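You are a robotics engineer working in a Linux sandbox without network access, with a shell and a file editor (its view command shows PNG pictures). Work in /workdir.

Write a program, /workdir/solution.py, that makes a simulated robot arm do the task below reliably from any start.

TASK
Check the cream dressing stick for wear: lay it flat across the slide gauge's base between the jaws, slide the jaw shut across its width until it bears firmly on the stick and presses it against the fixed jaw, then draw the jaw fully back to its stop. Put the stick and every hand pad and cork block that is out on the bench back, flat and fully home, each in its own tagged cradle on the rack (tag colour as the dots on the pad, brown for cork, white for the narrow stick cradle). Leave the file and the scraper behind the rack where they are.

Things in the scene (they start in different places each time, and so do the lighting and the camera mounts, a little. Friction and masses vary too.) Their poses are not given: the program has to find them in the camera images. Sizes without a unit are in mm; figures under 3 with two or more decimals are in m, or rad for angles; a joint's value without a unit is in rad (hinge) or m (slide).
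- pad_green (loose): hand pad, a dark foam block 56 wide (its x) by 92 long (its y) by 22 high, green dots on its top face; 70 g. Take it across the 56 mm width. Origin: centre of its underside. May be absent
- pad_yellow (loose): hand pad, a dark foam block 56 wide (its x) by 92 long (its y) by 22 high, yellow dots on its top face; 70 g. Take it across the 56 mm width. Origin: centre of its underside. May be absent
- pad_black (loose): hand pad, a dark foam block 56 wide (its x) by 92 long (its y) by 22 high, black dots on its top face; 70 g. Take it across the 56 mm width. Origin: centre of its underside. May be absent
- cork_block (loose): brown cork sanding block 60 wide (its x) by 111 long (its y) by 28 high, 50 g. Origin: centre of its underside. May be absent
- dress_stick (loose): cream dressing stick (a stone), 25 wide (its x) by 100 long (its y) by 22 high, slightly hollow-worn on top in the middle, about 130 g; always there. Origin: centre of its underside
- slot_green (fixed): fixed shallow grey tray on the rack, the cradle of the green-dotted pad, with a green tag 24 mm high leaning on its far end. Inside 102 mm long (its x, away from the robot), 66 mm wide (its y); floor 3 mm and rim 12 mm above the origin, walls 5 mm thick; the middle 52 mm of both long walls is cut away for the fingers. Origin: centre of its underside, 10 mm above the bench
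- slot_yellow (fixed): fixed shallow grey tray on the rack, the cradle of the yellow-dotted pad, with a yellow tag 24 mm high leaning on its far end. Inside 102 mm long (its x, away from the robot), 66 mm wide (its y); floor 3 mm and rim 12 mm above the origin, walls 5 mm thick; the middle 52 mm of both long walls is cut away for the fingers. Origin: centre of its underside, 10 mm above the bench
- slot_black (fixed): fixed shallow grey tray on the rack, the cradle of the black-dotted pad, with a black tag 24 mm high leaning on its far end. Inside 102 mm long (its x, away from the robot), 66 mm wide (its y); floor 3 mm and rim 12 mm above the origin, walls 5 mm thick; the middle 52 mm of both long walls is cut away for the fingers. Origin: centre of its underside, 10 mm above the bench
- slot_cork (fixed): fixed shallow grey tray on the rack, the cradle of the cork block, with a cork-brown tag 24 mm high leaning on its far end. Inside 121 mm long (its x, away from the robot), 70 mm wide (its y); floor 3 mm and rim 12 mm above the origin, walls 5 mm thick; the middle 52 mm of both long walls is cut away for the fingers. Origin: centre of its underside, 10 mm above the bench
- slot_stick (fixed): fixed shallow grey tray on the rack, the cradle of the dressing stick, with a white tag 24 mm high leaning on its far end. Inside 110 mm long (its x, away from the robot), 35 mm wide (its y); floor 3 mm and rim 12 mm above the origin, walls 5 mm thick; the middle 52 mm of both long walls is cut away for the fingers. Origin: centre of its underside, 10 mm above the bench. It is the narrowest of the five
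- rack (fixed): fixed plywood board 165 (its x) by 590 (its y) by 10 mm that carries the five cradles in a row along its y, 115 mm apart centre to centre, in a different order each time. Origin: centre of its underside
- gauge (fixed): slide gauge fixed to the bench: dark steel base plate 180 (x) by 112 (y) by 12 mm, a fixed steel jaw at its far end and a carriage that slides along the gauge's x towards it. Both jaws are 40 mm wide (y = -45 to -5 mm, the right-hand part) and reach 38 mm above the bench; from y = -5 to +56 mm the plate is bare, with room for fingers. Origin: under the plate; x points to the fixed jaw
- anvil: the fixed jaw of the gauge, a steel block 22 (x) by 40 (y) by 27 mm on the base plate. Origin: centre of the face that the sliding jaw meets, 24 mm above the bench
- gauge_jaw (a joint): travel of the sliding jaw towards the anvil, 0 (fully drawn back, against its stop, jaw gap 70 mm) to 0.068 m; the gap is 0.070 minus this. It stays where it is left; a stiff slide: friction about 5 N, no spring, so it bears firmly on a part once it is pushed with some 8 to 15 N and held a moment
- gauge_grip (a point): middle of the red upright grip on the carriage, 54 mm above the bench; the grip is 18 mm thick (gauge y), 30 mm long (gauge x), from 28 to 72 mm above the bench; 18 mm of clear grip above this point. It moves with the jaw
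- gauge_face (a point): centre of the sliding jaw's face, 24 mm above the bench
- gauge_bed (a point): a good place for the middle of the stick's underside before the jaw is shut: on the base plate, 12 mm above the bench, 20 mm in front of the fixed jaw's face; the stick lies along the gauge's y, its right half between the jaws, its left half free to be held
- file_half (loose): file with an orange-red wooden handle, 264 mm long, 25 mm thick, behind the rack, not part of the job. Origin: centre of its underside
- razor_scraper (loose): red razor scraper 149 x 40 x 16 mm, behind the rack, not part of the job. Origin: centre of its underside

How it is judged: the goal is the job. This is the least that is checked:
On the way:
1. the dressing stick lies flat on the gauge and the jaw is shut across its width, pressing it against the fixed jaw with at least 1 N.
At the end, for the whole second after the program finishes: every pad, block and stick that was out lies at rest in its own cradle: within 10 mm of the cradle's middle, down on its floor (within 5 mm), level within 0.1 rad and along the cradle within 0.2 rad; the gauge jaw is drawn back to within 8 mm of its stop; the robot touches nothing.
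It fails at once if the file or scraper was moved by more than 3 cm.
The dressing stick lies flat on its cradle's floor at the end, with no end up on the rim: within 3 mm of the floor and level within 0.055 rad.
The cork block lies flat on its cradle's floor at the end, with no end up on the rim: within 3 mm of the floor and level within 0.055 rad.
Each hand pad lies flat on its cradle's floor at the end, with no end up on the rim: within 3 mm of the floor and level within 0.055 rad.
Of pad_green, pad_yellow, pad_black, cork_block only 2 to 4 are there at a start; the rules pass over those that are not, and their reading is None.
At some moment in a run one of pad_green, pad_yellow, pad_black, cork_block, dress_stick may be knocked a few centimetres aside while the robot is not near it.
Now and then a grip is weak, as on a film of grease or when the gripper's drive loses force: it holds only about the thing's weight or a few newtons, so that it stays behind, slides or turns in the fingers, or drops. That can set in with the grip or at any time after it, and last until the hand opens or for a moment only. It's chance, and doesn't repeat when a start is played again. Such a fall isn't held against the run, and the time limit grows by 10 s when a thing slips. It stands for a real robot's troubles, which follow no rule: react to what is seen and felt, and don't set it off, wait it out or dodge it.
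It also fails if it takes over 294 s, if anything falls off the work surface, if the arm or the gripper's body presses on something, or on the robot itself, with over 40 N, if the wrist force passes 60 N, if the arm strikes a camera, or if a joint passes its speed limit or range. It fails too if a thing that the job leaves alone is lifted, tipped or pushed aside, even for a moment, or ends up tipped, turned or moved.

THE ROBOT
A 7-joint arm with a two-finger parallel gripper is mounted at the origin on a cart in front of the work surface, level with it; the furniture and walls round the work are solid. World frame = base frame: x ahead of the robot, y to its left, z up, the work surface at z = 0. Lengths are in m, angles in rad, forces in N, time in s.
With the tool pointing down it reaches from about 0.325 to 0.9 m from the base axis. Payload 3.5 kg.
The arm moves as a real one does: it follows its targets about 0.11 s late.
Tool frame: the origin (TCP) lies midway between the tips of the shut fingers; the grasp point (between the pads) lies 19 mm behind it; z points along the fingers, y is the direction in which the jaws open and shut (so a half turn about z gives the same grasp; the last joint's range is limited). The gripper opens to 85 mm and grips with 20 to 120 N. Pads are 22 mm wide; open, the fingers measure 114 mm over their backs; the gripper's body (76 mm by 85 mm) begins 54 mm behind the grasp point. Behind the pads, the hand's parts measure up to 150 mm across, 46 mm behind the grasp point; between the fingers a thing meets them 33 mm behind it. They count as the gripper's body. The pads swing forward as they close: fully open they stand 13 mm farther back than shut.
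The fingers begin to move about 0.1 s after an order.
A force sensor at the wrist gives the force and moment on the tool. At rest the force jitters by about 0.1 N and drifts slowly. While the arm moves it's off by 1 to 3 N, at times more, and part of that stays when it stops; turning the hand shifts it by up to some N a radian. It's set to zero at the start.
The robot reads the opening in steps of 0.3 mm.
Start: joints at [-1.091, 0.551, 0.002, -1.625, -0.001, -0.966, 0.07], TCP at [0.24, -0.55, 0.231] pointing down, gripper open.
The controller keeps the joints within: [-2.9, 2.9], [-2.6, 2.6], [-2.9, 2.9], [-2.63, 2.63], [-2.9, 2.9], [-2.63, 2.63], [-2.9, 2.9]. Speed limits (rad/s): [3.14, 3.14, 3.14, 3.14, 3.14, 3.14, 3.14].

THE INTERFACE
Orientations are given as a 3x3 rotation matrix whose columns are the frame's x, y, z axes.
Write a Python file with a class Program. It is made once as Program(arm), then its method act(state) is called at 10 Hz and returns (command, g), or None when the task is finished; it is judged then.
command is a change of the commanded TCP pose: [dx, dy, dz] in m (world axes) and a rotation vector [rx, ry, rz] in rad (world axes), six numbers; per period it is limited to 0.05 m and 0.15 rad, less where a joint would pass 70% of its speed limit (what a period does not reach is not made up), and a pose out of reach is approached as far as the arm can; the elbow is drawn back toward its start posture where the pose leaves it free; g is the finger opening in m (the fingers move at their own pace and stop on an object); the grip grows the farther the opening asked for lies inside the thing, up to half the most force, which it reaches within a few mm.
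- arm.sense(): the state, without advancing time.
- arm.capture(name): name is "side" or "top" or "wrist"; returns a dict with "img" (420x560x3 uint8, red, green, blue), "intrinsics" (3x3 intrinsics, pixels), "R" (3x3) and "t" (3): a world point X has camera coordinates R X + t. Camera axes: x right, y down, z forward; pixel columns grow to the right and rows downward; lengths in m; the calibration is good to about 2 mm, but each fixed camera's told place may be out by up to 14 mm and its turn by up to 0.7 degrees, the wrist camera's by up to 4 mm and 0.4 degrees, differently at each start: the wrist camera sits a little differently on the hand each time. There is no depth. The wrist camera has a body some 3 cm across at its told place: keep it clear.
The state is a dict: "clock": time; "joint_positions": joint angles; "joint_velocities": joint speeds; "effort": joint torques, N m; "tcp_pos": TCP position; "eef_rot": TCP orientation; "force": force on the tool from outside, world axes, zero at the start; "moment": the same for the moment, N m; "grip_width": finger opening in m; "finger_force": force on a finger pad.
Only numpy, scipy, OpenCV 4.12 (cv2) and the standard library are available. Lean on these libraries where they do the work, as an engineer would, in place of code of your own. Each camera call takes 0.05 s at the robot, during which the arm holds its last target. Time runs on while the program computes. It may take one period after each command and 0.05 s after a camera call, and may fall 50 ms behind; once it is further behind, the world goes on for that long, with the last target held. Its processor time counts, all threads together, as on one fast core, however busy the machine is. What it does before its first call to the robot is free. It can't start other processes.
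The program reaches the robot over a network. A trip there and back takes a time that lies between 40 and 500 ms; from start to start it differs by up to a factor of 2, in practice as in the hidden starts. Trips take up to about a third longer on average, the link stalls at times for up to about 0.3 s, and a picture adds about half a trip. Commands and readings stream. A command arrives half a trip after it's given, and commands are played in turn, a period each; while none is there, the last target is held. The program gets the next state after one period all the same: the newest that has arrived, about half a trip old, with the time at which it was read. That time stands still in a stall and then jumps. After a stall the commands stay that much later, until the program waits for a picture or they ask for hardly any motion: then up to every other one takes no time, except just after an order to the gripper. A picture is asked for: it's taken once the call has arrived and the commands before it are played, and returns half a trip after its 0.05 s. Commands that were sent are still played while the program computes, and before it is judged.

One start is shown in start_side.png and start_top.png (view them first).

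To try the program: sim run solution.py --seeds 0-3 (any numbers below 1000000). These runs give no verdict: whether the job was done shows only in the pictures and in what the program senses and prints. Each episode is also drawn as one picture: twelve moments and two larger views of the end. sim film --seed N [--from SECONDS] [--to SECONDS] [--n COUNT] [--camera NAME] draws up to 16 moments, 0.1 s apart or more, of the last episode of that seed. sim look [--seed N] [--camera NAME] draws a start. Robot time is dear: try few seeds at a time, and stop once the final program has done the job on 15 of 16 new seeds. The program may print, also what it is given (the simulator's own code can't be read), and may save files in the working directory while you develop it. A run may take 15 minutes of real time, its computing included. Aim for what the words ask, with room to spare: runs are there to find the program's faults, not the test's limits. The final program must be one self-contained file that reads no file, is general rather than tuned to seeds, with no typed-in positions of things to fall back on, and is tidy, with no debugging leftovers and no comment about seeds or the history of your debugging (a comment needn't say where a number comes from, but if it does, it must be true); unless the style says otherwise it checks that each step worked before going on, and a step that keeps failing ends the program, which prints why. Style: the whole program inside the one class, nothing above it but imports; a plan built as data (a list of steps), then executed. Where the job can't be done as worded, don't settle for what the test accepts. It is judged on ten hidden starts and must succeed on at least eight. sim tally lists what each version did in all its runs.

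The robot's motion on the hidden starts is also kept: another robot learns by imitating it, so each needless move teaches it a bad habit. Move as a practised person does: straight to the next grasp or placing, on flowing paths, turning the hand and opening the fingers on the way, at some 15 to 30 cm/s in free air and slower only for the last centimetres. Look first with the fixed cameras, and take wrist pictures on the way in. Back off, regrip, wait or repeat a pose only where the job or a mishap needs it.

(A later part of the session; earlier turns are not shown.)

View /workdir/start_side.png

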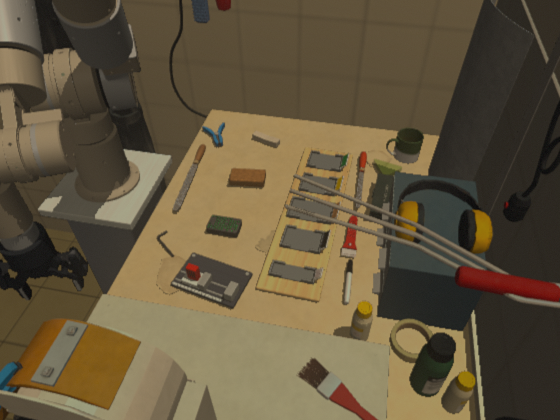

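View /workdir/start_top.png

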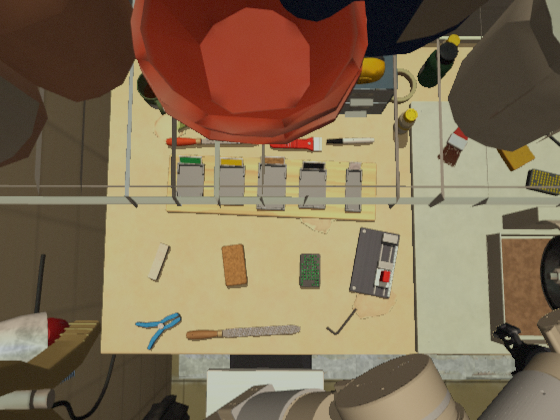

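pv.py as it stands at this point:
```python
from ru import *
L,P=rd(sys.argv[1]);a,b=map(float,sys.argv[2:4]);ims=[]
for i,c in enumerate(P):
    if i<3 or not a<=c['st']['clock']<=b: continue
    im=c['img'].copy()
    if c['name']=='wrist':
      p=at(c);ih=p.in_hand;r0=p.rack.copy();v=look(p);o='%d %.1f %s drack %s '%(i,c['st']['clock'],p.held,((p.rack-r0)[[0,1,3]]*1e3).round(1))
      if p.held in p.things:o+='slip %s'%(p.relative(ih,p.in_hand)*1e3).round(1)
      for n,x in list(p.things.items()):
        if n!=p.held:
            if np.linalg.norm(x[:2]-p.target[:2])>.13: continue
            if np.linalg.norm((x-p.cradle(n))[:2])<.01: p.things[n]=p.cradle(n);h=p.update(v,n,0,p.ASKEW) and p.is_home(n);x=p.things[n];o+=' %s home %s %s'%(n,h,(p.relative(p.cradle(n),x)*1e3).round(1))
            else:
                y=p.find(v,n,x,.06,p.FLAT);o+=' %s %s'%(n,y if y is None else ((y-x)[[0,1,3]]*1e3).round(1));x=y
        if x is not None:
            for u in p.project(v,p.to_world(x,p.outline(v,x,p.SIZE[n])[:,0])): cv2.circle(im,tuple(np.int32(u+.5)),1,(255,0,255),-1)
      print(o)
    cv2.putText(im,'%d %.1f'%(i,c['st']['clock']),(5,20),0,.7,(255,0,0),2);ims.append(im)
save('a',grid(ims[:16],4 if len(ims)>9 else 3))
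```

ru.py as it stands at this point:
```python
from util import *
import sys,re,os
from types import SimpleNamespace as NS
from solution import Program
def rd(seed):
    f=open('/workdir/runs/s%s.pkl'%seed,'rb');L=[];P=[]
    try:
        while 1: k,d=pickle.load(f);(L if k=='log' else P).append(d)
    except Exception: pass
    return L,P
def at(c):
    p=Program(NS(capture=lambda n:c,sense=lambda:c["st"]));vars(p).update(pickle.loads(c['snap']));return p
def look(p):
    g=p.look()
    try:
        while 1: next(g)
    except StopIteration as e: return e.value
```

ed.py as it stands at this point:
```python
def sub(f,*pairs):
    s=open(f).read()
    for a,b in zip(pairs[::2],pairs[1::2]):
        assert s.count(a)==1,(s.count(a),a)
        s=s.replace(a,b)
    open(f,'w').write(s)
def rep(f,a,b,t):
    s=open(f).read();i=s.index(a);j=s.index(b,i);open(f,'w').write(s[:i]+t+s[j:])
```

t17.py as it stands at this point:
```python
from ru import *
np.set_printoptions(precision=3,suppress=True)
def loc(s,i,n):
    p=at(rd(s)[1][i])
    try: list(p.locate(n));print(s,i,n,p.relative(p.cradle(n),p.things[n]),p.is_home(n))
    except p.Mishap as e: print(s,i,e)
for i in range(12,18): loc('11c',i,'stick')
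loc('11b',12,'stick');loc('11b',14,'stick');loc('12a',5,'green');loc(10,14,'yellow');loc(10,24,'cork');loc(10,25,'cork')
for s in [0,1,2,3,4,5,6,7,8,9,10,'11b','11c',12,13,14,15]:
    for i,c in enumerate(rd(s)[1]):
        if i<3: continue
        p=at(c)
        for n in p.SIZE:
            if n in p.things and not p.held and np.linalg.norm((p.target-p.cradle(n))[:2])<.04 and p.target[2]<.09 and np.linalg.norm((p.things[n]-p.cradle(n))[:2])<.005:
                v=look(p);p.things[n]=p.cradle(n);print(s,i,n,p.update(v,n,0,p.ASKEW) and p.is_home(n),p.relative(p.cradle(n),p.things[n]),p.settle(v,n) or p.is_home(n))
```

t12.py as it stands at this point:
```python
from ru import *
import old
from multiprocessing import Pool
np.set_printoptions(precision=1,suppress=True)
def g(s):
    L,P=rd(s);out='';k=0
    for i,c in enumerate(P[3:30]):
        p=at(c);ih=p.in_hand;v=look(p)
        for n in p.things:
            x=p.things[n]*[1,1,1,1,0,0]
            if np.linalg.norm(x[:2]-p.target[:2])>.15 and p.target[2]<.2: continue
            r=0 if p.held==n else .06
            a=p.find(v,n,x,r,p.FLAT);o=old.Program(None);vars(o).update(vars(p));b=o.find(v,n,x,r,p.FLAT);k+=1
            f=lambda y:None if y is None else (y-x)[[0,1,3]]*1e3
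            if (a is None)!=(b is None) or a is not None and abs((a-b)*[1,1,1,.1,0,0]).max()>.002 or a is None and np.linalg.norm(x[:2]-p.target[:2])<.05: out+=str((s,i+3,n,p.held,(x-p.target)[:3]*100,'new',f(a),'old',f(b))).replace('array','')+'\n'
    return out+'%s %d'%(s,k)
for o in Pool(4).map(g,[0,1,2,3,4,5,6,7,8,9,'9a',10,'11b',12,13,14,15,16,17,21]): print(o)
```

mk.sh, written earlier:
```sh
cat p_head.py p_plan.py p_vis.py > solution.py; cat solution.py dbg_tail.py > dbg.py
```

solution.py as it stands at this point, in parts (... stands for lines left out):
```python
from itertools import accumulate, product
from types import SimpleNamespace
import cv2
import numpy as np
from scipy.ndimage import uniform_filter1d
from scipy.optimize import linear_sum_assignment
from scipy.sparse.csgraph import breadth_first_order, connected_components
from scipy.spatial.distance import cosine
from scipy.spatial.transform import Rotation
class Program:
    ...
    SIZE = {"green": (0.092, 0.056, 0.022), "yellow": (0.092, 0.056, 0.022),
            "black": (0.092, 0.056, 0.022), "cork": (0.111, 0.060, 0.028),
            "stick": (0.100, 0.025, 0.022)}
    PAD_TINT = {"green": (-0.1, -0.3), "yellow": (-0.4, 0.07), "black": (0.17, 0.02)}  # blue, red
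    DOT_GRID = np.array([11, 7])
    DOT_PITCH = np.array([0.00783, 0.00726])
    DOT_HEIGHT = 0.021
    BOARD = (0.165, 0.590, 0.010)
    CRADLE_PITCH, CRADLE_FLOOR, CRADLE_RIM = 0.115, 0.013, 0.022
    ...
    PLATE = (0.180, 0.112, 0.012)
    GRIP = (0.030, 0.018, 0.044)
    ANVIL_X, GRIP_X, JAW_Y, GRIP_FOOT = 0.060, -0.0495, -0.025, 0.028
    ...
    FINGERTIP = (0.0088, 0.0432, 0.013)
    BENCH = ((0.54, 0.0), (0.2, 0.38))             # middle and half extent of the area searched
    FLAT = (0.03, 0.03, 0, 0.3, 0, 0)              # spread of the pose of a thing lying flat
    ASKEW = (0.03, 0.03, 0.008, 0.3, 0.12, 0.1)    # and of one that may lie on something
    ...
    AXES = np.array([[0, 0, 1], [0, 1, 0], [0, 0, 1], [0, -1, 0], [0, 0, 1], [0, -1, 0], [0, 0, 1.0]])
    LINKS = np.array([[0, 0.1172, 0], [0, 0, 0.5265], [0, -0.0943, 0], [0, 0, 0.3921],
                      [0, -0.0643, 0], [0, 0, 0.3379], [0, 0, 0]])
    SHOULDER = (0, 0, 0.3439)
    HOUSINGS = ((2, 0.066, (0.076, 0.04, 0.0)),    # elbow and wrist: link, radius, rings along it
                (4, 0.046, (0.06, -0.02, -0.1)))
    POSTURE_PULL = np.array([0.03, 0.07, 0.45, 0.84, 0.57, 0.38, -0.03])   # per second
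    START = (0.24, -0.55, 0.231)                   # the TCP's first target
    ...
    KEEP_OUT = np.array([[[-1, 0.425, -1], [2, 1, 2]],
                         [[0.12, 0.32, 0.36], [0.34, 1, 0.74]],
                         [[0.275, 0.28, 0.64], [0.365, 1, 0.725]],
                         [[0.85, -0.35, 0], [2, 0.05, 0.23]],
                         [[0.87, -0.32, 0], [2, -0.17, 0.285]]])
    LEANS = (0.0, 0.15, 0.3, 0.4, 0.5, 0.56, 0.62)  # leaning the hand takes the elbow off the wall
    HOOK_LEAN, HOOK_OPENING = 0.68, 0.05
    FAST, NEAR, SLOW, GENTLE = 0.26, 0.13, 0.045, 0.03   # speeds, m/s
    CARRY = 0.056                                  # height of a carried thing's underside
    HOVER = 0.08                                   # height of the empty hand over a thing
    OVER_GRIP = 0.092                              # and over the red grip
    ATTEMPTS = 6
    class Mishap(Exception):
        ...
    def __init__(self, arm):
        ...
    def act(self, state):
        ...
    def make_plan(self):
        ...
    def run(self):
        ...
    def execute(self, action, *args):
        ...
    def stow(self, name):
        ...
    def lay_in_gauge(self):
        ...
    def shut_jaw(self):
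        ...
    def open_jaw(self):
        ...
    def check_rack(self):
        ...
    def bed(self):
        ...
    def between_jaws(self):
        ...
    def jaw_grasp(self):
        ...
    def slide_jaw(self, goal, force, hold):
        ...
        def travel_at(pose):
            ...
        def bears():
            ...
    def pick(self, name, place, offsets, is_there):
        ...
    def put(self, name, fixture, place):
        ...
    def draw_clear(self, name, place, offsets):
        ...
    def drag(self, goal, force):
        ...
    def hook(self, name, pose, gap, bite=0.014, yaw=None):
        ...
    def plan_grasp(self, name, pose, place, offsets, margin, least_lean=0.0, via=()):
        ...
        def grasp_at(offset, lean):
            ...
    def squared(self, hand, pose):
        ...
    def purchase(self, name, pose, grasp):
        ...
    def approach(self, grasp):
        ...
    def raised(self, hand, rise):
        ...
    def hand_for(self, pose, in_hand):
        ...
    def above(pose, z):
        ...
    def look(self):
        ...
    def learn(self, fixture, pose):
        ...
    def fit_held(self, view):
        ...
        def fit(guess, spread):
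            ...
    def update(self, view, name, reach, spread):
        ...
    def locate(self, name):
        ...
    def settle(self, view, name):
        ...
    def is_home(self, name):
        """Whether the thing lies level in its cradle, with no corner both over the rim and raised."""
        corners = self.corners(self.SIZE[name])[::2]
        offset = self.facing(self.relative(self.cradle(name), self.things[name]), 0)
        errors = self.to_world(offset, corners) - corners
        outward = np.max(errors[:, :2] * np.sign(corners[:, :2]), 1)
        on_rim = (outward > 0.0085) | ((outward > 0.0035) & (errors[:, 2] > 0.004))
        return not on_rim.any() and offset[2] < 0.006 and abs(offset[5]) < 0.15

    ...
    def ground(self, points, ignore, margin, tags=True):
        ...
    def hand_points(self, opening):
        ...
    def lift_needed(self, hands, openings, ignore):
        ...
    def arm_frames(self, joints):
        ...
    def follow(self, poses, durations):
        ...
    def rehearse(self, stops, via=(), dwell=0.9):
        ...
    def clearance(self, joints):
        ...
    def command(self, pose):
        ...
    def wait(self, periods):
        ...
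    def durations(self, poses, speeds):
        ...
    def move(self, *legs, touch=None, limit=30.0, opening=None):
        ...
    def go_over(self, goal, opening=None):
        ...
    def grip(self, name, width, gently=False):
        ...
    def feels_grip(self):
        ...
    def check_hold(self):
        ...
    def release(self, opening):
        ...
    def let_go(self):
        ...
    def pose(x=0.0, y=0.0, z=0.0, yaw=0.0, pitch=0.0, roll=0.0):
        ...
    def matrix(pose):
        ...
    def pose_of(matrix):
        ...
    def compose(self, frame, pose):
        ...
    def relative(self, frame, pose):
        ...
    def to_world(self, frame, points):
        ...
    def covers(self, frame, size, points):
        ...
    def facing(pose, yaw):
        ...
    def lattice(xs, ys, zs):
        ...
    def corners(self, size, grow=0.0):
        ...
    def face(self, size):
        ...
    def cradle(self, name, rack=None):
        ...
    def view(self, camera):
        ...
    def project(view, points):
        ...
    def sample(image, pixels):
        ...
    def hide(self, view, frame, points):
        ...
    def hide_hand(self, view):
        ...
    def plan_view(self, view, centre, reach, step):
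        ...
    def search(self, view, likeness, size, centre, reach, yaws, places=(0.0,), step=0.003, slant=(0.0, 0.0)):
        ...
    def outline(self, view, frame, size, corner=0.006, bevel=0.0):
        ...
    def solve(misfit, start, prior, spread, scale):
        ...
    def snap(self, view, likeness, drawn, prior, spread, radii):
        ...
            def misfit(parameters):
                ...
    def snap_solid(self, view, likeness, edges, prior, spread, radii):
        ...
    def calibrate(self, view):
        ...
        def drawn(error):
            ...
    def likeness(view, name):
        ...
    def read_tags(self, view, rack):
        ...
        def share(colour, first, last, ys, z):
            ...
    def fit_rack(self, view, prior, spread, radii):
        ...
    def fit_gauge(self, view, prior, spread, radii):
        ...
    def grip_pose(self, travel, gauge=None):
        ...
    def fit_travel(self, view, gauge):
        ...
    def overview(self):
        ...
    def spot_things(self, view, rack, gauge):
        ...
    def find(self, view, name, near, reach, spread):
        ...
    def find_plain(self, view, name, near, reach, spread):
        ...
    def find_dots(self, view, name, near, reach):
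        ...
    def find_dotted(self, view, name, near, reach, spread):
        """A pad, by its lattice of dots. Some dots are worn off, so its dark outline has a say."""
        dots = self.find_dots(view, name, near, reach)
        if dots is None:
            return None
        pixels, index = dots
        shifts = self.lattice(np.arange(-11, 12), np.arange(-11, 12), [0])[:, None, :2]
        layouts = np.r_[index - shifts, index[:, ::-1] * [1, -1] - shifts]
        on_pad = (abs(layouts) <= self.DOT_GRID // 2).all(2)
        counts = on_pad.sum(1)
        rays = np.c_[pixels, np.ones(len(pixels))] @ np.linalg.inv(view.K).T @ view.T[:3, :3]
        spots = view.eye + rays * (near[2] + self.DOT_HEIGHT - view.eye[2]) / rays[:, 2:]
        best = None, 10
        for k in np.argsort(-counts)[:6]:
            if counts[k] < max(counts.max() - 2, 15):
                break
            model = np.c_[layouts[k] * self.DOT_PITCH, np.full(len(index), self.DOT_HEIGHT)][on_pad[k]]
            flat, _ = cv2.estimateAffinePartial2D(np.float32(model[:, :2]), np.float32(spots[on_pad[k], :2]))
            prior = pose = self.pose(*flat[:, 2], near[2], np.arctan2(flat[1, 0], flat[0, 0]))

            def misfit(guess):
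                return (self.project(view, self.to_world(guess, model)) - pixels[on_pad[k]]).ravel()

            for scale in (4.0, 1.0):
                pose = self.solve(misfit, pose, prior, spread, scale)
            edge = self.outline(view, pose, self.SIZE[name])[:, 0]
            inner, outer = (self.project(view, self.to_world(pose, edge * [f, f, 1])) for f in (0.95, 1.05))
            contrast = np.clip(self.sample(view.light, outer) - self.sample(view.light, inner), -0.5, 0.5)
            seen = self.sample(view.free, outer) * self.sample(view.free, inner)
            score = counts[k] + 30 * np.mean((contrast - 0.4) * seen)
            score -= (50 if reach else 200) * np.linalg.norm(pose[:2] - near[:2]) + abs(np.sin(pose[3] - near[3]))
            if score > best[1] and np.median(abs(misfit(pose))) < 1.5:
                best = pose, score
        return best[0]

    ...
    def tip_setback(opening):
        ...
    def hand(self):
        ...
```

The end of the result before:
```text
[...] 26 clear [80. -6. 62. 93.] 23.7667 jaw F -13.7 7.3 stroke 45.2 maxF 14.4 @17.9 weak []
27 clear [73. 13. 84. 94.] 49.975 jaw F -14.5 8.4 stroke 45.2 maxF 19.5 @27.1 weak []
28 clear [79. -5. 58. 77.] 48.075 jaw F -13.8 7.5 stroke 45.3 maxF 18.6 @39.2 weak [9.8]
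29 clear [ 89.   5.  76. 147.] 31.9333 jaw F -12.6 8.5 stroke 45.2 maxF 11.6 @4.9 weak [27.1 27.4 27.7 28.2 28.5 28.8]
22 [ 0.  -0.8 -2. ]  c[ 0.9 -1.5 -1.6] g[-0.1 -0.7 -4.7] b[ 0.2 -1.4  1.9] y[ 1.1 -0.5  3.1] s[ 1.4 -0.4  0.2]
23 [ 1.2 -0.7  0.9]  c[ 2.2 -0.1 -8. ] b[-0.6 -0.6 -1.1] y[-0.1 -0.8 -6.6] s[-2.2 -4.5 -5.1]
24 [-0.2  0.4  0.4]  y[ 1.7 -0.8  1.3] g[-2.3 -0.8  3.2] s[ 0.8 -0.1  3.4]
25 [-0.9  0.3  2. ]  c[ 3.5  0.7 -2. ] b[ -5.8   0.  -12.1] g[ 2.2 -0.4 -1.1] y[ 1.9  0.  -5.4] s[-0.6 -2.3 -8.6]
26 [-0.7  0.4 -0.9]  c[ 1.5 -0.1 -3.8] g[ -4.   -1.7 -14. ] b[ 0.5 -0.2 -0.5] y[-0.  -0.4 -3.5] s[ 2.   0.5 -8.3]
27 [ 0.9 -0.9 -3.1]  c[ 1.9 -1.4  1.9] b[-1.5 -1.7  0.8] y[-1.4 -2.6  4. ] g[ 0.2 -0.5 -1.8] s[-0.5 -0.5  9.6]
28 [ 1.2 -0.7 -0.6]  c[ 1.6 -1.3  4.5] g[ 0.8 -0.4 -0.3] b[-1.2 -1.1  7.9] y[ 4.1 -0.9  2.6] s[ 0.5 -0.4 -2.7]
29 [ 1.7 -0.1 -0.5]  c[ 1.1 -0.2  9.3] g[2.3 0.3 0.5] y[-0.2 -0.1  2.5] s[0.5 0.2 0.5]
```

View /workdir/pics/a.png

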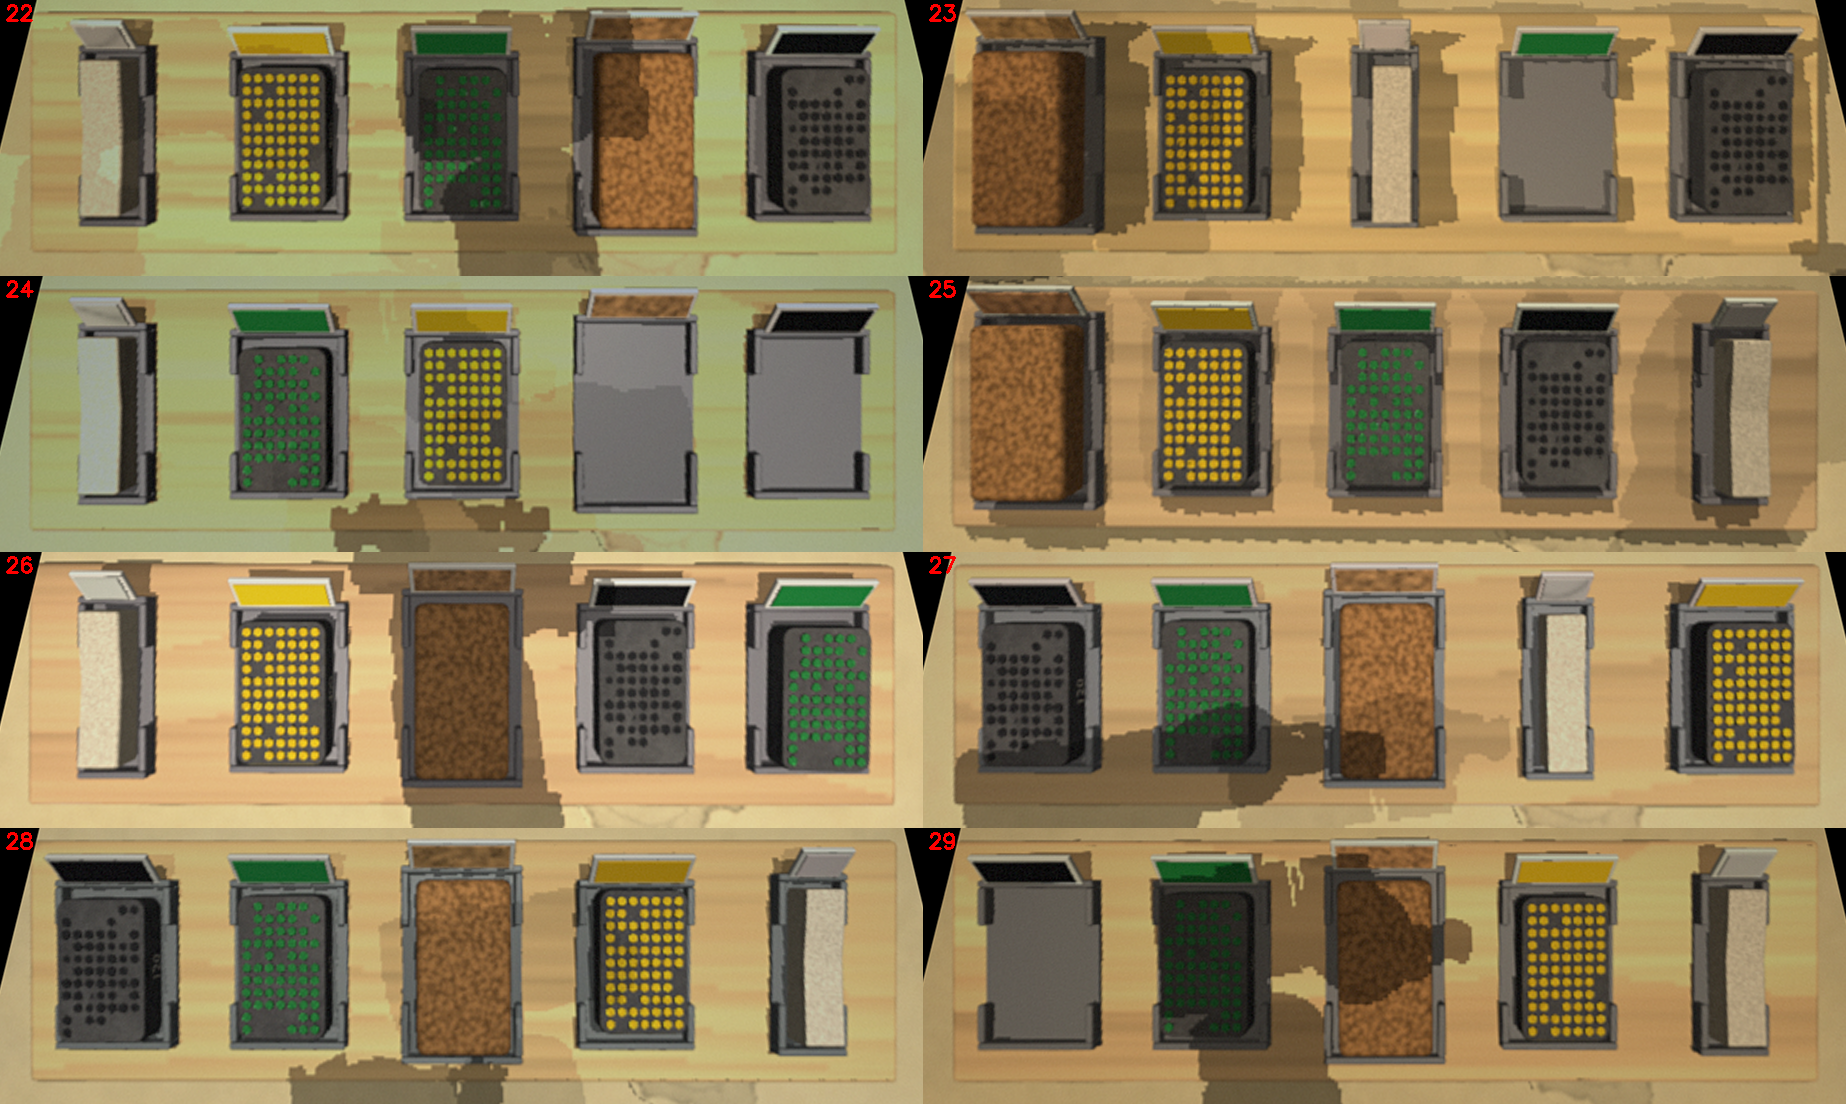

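```bash
cd /workdir && export OMP_NUM_THREADS=1; python3 pv.py 25 18 28; sed 's/^            if score > best\[1\] and np.median/            self.D.append((score,counts[k],np.mean((contrast - 0.4) * seen),*(pose-near)[:2]*1e3));self.px=pixels\n&/' solution.py > s2.py; cat > t21.py <<'E'
from ru import *
import s2
from multiprocessing import Pool
np.set_printoptions(precision=2,suppress=True,linewidth=200)
def g(s):
    out='';ims=[]
    for i,c in enumerate(rd(s)[1]):
        if i<3: continue
        p=at(c);v=look(p)
        for n in p.things.keys()&p.PAD_TINT.keys():
            x=p.things[n]*[1,1,1,1,0,0]
            if np.linalg.norm(x[:2]-p.target[:2])>.06 and p.target[2]<.2: continue
            o=s2.Program(None);vars(o).update(vars(p));o.D=[];o.find(v,n,x,0,p.FLAT);D=np.array(sorted(o.D)[::-1])
            if len(D)>1 and D[0,0]-D[1,0]<3.5 or (s==25 and n=='black'):
                out+='%s %d %s %s z%.2f %s\n'%(s,i,n,p.held,p.target[2],str(D[:2]).replace('\n',''));im=c['img'].copy()
                for u in o.px: cv2.circle(im,tuple(np.int32(u+.5)),1,(255,0,255),-1)
                ims.append(im)
    return out,ims
R=Pool(4).map(g,[25,22,23,24,26,27,28,29,20,35,46,58,69,19,9,10,12,14,15,17,21])
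print(''.join(r[0] for r in R));save('a',grid(sum([r[1] for r in R],[])[:9],3))
E
python3 t21.py
```

View /workdir/pics/a.png

```text
9 19.2 None drack [0. 0. 0.]  black [-0.   0.7 -1.6] green [  2.2   1.4 -43.6]
10 23.1 black drack [  4.9  -0.2 -12.3] slip [ 0.6 -0.1  0.   0.   0.   0. ]
11 25.4 None drack [-1.2 -0.1  0.4]  black home True [ 0.3  0.  -1.5 -3.1  6.3 -0.6]
12 26.5 None drack [-0.4  0.2 -0.9]  black home True [ 1.3 -0.4 -0.9  1.   0.3 -9. ]
25 9 black None z0.08 [[51.48 50.    0.05 -0.03  0.74] [45.48 49.   -0.06  7.78  1.3 ]]
25 10 black black z0.06 [[43.86 44.   -0.    0.1  -0.23] [39.3  43.   -0.07 -7.71 -0.1 ]]
25 11 black None z0.08 [[41.35 50.   -0.23  8.28 -0.44] [39.99 50.   -0.33  0.44 -0.28]]
25 12 black None z0.08 [[40.77 50.   -0.25 -8.04  0.37] [39.13 49.   -0.33 -0.22  0.18]]
25 24 black None z0.24 [[45.01 48.   -0.06 -6.53  0.35] [43.43 50.   -0.21  1.28  0.16]]
26 14 black None z0.08 [[42.95 49.   -0.15  7.76 -0.12] [42.1  50.   -0.26 -0.07 -0.27]]
27 18 black None z0.08 [[46.86 51.   -0.13  0.04 -0.7 ] [43.83 50.   -0.15  7.87 -0.88]]
20 7 black black z0.06 [[40.5  40.    0.02  0.09 -0.04] [37.04 41.   -0.08  7.92 -0.03]]
46 20 black None z0.24 [[45.14 49.   -0.09  4.34 -3.75] [44.5  48.   -0.08 -3.48 -3.92]]
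69 16 yellow yellow z0.06 [[21.38 23.   -0.05  0.43 -0.43] [18.19 23.   -0.1   8.26 -0.2 ]]
9 10 green None z0.08 [[ 38.37  47.     0.06  32.37 -41.17] [ 35.69  47.    -0.09  16.89 -38.81]]
10 14 yellow None z0.08 [[ 40.53  57.    -0.33  -7.53 -32.16] [ 38.72  57.    -0.34  -8.46 -39.36]]
14 29 black None z0.24 [[45.95 50.   -0.13  1.07 -0.58] [43.02 49.   -0.15 -6.74 -0.92]]
15 4 black None z0.08 [[42.92 47.   -0.06  9.14  2.97] [41.28 47.   -0.06 16.61  5.33]]
21 4 black black z0.06 [[26.16 32.   -0.19  0.74  0.38] [25.99 33.   -0.19 -7.04  0.52]]
21 22 yellow None z0.08 [[ 50.45  60.    -0.06  31.02 -22.08] [ 47.06  60.    -0.22  23.22 -21.49]]
```

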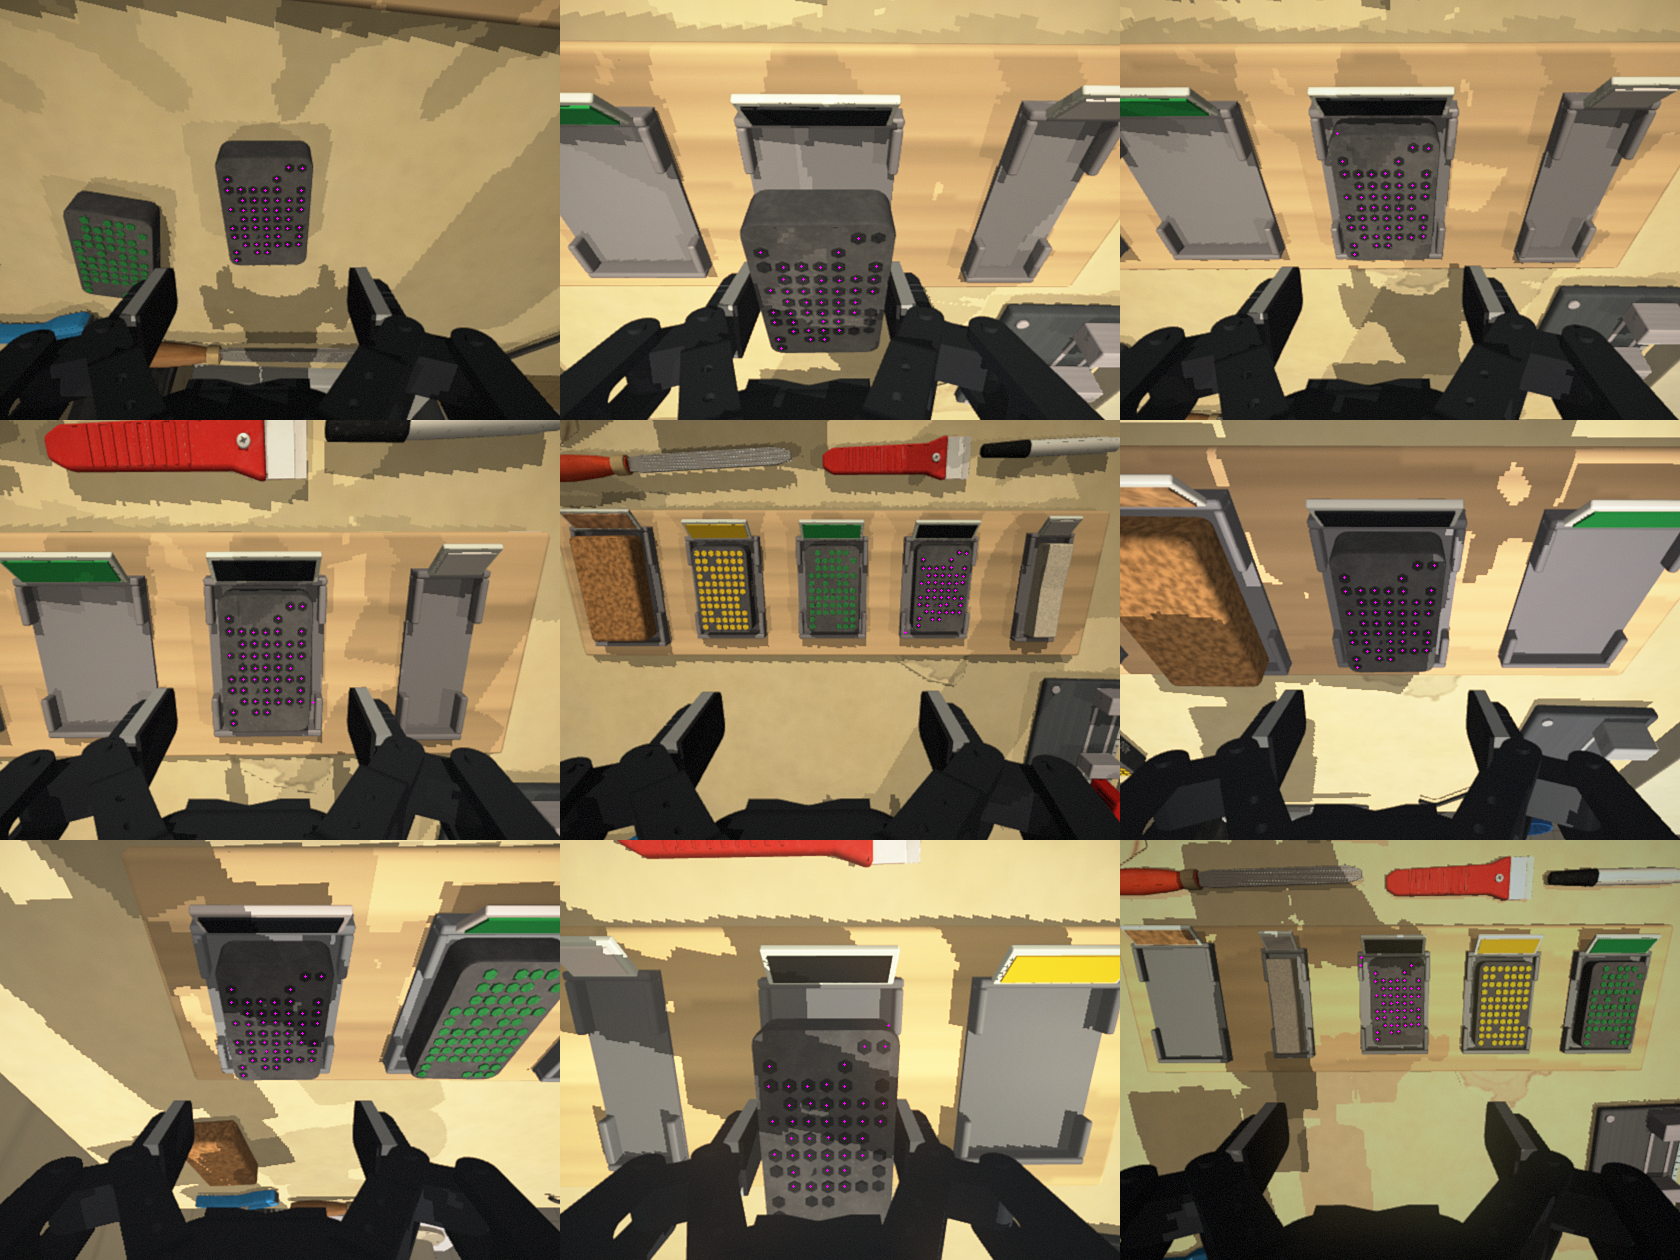

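```bash
cd /workdir && export OMP_NUM_THREADS=1; cat > e15.py <<'E'
from ed import *
sub('p_vis.py','counts[k] + 30 *','counts[k] + 8 *','(50 if reach else 200)','(30 if reach else 170)','best = None, 10','best = None, 12')
sub('p_plan.py','''        return not on_rim.any() and offset[2] < 0.006 and abs(offset[5]) < 0.15
''','''        tilt = 0.06 if name in self.PAD_TINT else 0.15   # dots show it better than an outline does
        return not on_rim.any() and offset[2] < 0.006 and abs(offset[4:]).max() < tilt
''')
E
cp solution.py old.py; python3 e15.py; sh mk.sh; sed 's/^            if score > best\[1\] and np.median/            self.D.append((score,counts[k],np.mean((contrast - 0.4) * seen),*(pose-near)[:2]*1e3));self.px=pixels\n&/' solution.py > s2.py; sed -i 's/<3.5/<1.3/' t21.py; python3 t21.py; sed -i "s/for s in \[0,1,2.*\]:/for s in [0,1,2,3,4,5,6,7,8,9,10,12,13,14,15,16,17,18,19,20,21,22,23,24,25,26,27,28,29,35,46,58,69]:/" t17.py; python3 t17.py | tail -n +13 > o.txt; wc -l o.txt; grep False o.txt; python3 t12.py | grep new | grep -v "None, 'old', None"
```

```bash
cd /workdir && sed -n '/the steps$/,/def hook/p' solution.py; python3 - <<'E'
import ast,re
s=open('solution.py').read();t=ast.parse(s);print([type(n).__name__ for n in t.body])
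for n in ast.walk(t):
    if isinstance(n,ast.FunctionDef):
        if len(re.findall(r'\b%s\b'%n.name,s))<2: print('unused fn',n.name)
        st={x.id for x in ast.walk(n) if isinstance(x,ast.Name) and isinstance(x.ctx,ast.Store)}|{a.arg for a in n.args.args};ld={x.id for x in ast.walk(n) if isinstance(x,ast.Name) and isinstance(x.ctx,ast.Load)}
        if st-ld-{'_'}: print(n.name,st-ld)
for w in set(re.findall(r'\b[A-Z_]{3,}\b',s))|{a.name for n in t.body if isinstance(n,ast.ImportFrom) for a in n.names}:
    if len(re.findall(r'\b%s\b'%w,s))<2: print('once',w)
E
grep -n -i -E "seed|debug|open\(" solution.py; awk 'length>120' solution.py
```

```text
25 9 black None z0.08 [[50.31 50.    0.05 -0.03  0.74] [47.14 49.   -0.06  7.78  1.3 ]]
25 10 black black z0.06 [[43.93 44.   -0.    0.1  -0.23] [41.11 43.   -0.07 -7.71 -0.1 ]]
25 11 black None z0.08 [[47.27 50.   -0.33  0.44 -0.28] [46.73 50.   -0.23  8.28 -0.44]]
25 12 black None z0.08 [[46.6  50.   -0.25 -8.04  0.37] [46.33 49.   -0.33 -0.22  0.18]]
25 24 black None z0.24 [[48.09 50.   -0.21  1.28  0.16] [46.43 48.   -0.06 -6.53  0.35]]
20 7 black black z0.06 [[40.12 40.    0.02  0.09 -0.04] [39.02 41.   -0.08  7.92 -0.03]]
46 20 black None z0.24 [[47.29 49.   -0.09  4.34 -3.75] [46.44 48.   -0.08 -3.48 -3.92]]
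9 10 green None z0.08 [[ 39.    47.    -0.09  16.89 -38.81] [ 38.54  47.     0.06  32.37 -41.17]]
10 10 black None z0.08 [[42.35 46.   -0.13 14.58 -4.99] [41.57 46.    0.1  30.22 -5.75]]
10 19 green None z0.08 [[ 43.99  50.    -0.17  19.5  -19.14] [ 43.41  50.     0.05  35.07 -20.78]]
12 9 yellow None z0.08 [[28.94 38.    0.05 54.99  7.23] [28.41 38.   -0.19 47.16  7.06]]
21 4 black black z0.06 [[30.33 32.   -0.19  0.74  0.38] [30.28 33.   -0.19 -7.04  0.52]]
21 5 black None z0.08 [[ 42.05  47.     0.01 -29.36   1.11] [ 41.95  46.    -0.21 -13.7    0.19]]
21 22 yellow None z0.08 [[ 52.99  60.    -0.06  31.02 -22.08] [ 52.84  60.    -0.22  23.22 -21.49]]

144 o.txt
2 18 yellow False [-0.001 -0.001  0.008  0.173  0.003 -0.014] False
2 19 yellow False [ 0.002 -0.001  0.008  0.176  0.006 -0.012] False
3 14 cork False [ 0.    -0.002  0.01   0.171  0.007  0.002] False
3 15 cork False [ 0.001 -0.002  0.01   0.174  0.013 -0.001] False
19 14 stick False [ 0.01   0.001  0.031  0.013 -0.44  -0.003] True
(1, 8, 'black', None, ([ 0.4,  0. , -6.6]), 'new', ([ 0.4, -0.4,  0.9]), 'old', ([8.2, 0. , 0.2]))
(2, 17, 'black', 'yellow', ([ -0.6, -11.6,  -5.2]), 'new', ([-2.4, -1.3, -3.9]), 'old', ([ 5.4, -1.7, -3.4]))
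(4, 16, 'yellow', 'yellow', ([ 0.6, -0.3, -1.9]), 'new', ([0.6, 0.2, 7.6]), 'old', ([-7.3,  0.5,  7.6]))
(4, 25, 'black', None, ([  1.6,  11.4, -23. ]), 'new', ([ 0.9, -0. , -2.6]), 'old', ([-6.9,  0.4, -2. ]))
(10, 20, 'black', 'green', ([ -0.2, -11.5,  -4.8]), 'new', ([-0.2,  0.4,  1.1]), 'old', ([7.6, 0.1, 0.4]))
(10, 21, 'black', None, ([  0.1, -11.5,  -6.7]), 'new', ([-0.3,  0.4,  0.7]), 'old', ([7.5, 0.1, 0.1]))
(21, 25, 'black', None, ([ 1. , 11.4, -6.8]), 'new', ([ 1.6, -0.2, -5.2]), 'old', ([ 9.4, -0.6, -5.2]))
```

```text
    # ------------------------------------------------------------------ the steps

    def stow(self, name):
        offsets = (0.0, 0.008, -0.008, 0.014, -0.014, 0.024, -0.024)
        if not (yield from self.pick(name, self.cradle(name), offsets, lambda: self.is_home(name))):
            return
        yield from self.put(name, "rack", lambda: self.cradle(name))
        yield from self.move(self.above(self.target, self.HOVER), self.NEAR)
        view = yield from self.look()
        seen = self.update(view, name, 0, self.ASKEW)
        if not seen or self.things[name][2] > self.CRADLE_RIM + 0.005:   # the fit may have caught the tag
            self.things[name] = self.cradle(name)
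            seen = self.update(view, name, 0, self.FLAT + self.pose(roll=0.1))
        if not seen or not self.is_home(name):
            raise self.Mishap("it is not fully home")

    def lay_in_gauge(self):
        if (yield from self.pick("stick", self.bed(), (-0.011, -0.018, -0.026, -0.033), self.between_jaws)):
            yield from self.put("stick", "gauge", self.bed)
        yield from self.go_over(self.above(self.compose(self.bed(), self.pose(-0.01)), self.OVER_GRIP), 0.046)
        view = yield from self.look()
        if not self.update(view, "stick", 0.02, self.FLAT) or not self.between_jaws():
            raise self.Mishap("the stick does not lie between the jaws")
        self.unsettled.discard("stick")

    def shut_jaw(self):
        if not self.between_jaws():
            yield from self.open_jaw()
            yield from self.lay_in_gauge()
        width = self.SIZE["stick"][1]
        gap = 0.07 - (yield from self.slide_jaw(0.07 - width, force=9.5, hold=6))
        if abs(gap - width) > 0.005:
            self.measured.discard("stick")
            raise self.Mishap(f"the jaw stopped at a gap of {1000 * gap:.0f} mm")
        print(f"The jaw bears on the stick at a gap of about {1000 * gap:.0f} mm.")

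    def open_jaw(self):
        travel = yield from self.slide_jaw(0.0, force=-8.5, hold=0)
        if travel > 0.004:
            raise self.Mishap(f"the jaw stopped {1000 * travel:.0f} mm short of its stop")
        yield from self.release(0.046)

    def check_rack(self):
        """Withdraw to where the whole rack is in sight, and see that nothing has come out again."""
        yield from self.go_over(self.compose(self.rack, self.pose(-0.01, 0, 0.24)), 0.085)
        self.things = {name: self.cradle(name) for name in self.things}
        view = yield from self.look()
        strays = [name for name in self.things if not (self.update(view, name, 0, self.FLAT) and self.is_home(name))]
        for name in strays:
            self.update(view, name, 0.1, self.FLAT)
        for name in strays:
            yield from self.stow(name)

    # ------------------------------------------------------------------ the gauge

    def bed(self):
        """The stick's place in the gauge; midway between the jaws where their gap is narrow."""
        x = self.ANVIL_X - min(0.02, (0.07 - self.travel) / 2)
        return self.compose(self.gauge, self.pose(x, 0.006, self.PLATE[2], -np.pi / 2))

    def between_jaws(self):
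        offset = self.facing(self.relative(self.bed(), self.things["stick"]), 0)
        return "stick" in self.measured and np.all(abs(offset[:4]) < [0.018, 0.01, 0.005, 0.15])

    def jaw_grasp(self):
        """The fingers take the red grip by its ends, turned as they are for the stick."""
        return self.compose(self.grip_pose(self.travel), self.pose(z=0.024, yaw=-np.pi / 2))

    def slide_jaw(self, goal, force, hold):
        """Slide the jaw until it bears with the given force near the goal; returns its travel."""
        if self.held != "grip":
            if not self.covers(self.gauge, self.PLATE, self.target) or self.target[2] < self.OVER_GRIP - 0.005:
                yield from self.go_over(self.above(self.jaw_grasp(), self.OVER_GRIP), 0.046)
                yield from self.look()
            grasp, self.opening = self.jaw_grasp(), 0.046
            yield from self.move(self.above(grasp, self.OVER_GRIP + 0.003), self.FAST,
                                 self.above(grasp, 0.075), 1.5 * self.SLOW, grasp, self.NEAR)
            yield from self.grip("grip", self.GRIP[0])
        ahead, sign = self.matrix(self.gauge)[:3, 0], np.sign(force)

        def travel_at(pose):
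            return self.relative(self.grip_pose(0), pose)[0]

        def bears():
            return sign * (self.free_force - self.state["force"]) @ ahead > abs(force)

        try:
            near = self.target + np.r_[ahead * (goal + sign * 0.003 - travel_at(self.target)), 0, 0, 0]
            yield from self.move(near, 1.5 * self.SLOW)
            while not bears():
                if sign * (travel_at(self.target) - goal) > 0.014:
                    self.measured.discard("stick")
                    raise self.Mishap("the jaw meets nothing")
                self.check_hold()
                yield self.command(self.target + np.r_[ahead * sign * 0.0007, 0, 0, 0])
            yield from self.wait(hold)
        finally:
            self.travel = travel_at(self.hand())
        return self.travel

    # ------------------------------------------------------------------ picking and placing

    def pick(self, name, place, offsets, is_there):
        """Grasp a thing so that the arm can also put it down at a place; False if it lies there."""
        size = self.SIZE[name]
        for _ in range(6):
            grasp, opening = self.plan_grasp(name, self.things[name], place, offsets, 0.006)
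            drawing = grasp is None
            over = self.approach(self.hook(name, self.things[name], -0.015) if drawing else grasp)
            yield from self.go_over(over, self.HOOK_OPENING if drawing else opening)
            yield from self.locate(name)
            if is_there():
                return False
            if drawing:
                yield from self.draw_clear(name, place, offsets)
                continue
            grasp, opening = self.plan_grasp(name, self.things[name], place, offsets, 0.0, grasp[4] - 0.07)
            if grasp is not None and np.linalg.norm((self.approach(grasp) - self.target)[:3]) < 0.045:
                break
        else:
            raise self.Mishap("it cannot be brought within reach")
        self.opening = opening
        turning = abs(grasp[3] - self.target[3]) > 0.3
        entry = self.raised(grasp, self.target[2] - grasp[2] if turning else size[2] + 0.012)
        cramped = name in self.unsettled or opening < size[1] + 0.01
        slow_from, speed = (size[2] + 0.004, self.GENTLE) if cramped else (0.008, self.SLOW)
        yield from self.move(entry, self.NEAR, self.raised(grasp, slow_from), self.NEAR, grasp, speed, limit=10.0)
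        self.unsettled.add(name)
        yield from self.grip(name, size[1], cramped)
        self.in_hand = self.squared(self.hand(), self.things[name])
        return True

    def put(self, name, fixture, place):
        """Carry the held thing to place(), look at both there, set it down and open the fingers."""
        size = self.SIZE[name]
        yield from self.go_over(self.hand_for(self.above(place(), self.CARRY), self.in_hand))
        yield from self.look()
        if fixture not in self.measured:
            yield from self.go_over(self.target + self.pose(y=-0.05 * np.sign(self.target[1]), z=0.05))
            yield from self.look()
            if fixture not in self.measured:
                raise self.Mishap(f"the {fixture} is not in sight")
            yield from self.go_over(self.hand_for(self.above(place(), self.CARRY), self.in_hand))
        self.check_hold()
        opening = size[1] + 0.016
        goal = self.hand_for(place(), self.in_hand)
        lean = np.clip(goal[4], -0.3, self.LEANS[-1])
        goal[4] = lean if self.rehearse([np.r_[goal[:4], lean, 0]]) > -0.01 else self.target[4]
        underside = self.to_world(self.compose(goal, self.in_hand), self.corners(size)[::2])
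        goal[:2] += place()[:2] - underside[:, :2].mean(0)
        goal[2] += place()[2] + 0.0007 - underside[:, 2].min()
        goal[2] += max(0.0, self.lift_needed([goal], (size[1], opening), name) - 0.002)
        yield from self.move(self.above(goal, goal[2] + 0.034), self.SLOW * 2,
                             self.above(goal, goal[2] + 0.013), self.SLOW * 2, goal, self.SLOW, touch=6.0)
        yield from self.release(opening)

    def draw_clear(self, name, place, offsets):
        """Draw a thing to the right with two fingertips, from under the wall tools or off a neighbour.

        The tips go behind its left side or, where there is no room for them, press on its top.
        """
        _, width, height = self.SIZE[name]
        start = self.facing(self.things[name], 0)
        for bite in (0.014, 0.011, 0.008, 0.0):
            behind = self.hook(name, start, 0.006, bite)
            if self.lift_needed([behind], (self.HOOK_OPENING,), name) < 0.001:
                break
        gap = 0.0 if bite else -width / 2
        first = self.hook(name, start, gap, bite)
        if self.rehearse([first]) < -0.02:
            raise self.Mishap("it lies too near the wall")
        for y in np.arange(min(start[1] - 0.03, 0.22), start[1] - 0.28, -0.02):
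            end = self.pose(start[0], y, start[2], np.clip(-0.15, start[3] - 0.6, start[3] + 0.6) if bite else start[3])
            last = self.hook(name, end, gap, bite, end[3] if bite else None)
            away = last + self.pose(y=0.004, z=0.008)
            if self.plan_grasp(name, end, place, offsets[:1], 0.02, 0.3, [first, last, away])[0] is not None:
                break
        else:
            raise self.Mishap("there is no room to draw it clear")
        if bite:
            yield from self.move(self.above(behind, height + 0.03), self.NEAR, self.above(behind, 0.036), self.NEAR,
                                 behind, self.GENTLE, first, self.SLOW, last, self.NEAR, away, self.SLOW, limit=10.0)
        else:
            yield from self.move(self.above(first, height + 0.02), self.NEAR, first - self.pose(z=0.0015), self.SLOW)
            yield from self.drag(last, 5.0)
        self.things[name] = end

    def drag(self, goal, force):
        """Move level towards a pose while the fingertips bear down with about the given force."""
        while self.target[2] > goal[2] - 0.008:
            way = (goal - self.target)[:2]
            left = np.linalg.norm(way)
            if left < 0.001:
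                return
            bearing = (self.state["force"] - self.free_force)[2]
            step = self.pose(z=-0.0002)
            if bearing > 1.5:
                step = self.pose(*way * min(1.0, 0.004 / left), 0.00002 * (bearing - force))
            yield self.command(self.target + step)

    def hook(self, name, pose, gap, bite=0.014, yaw=None):
['ImportFrom', 'ImportFrom', 'Import', 'Import', 'ImportFrom', 'ImportFrom', 'ImportFrom', 'ImportFrom', 'ImportFrom', 'ClassDef']
unused fn __init__
unused fn act
learn {'other'}
once INTER_LINEAR
once MORPH_ELLIPSE
once RANSAC
once TM_CCORR
once ZYX
```

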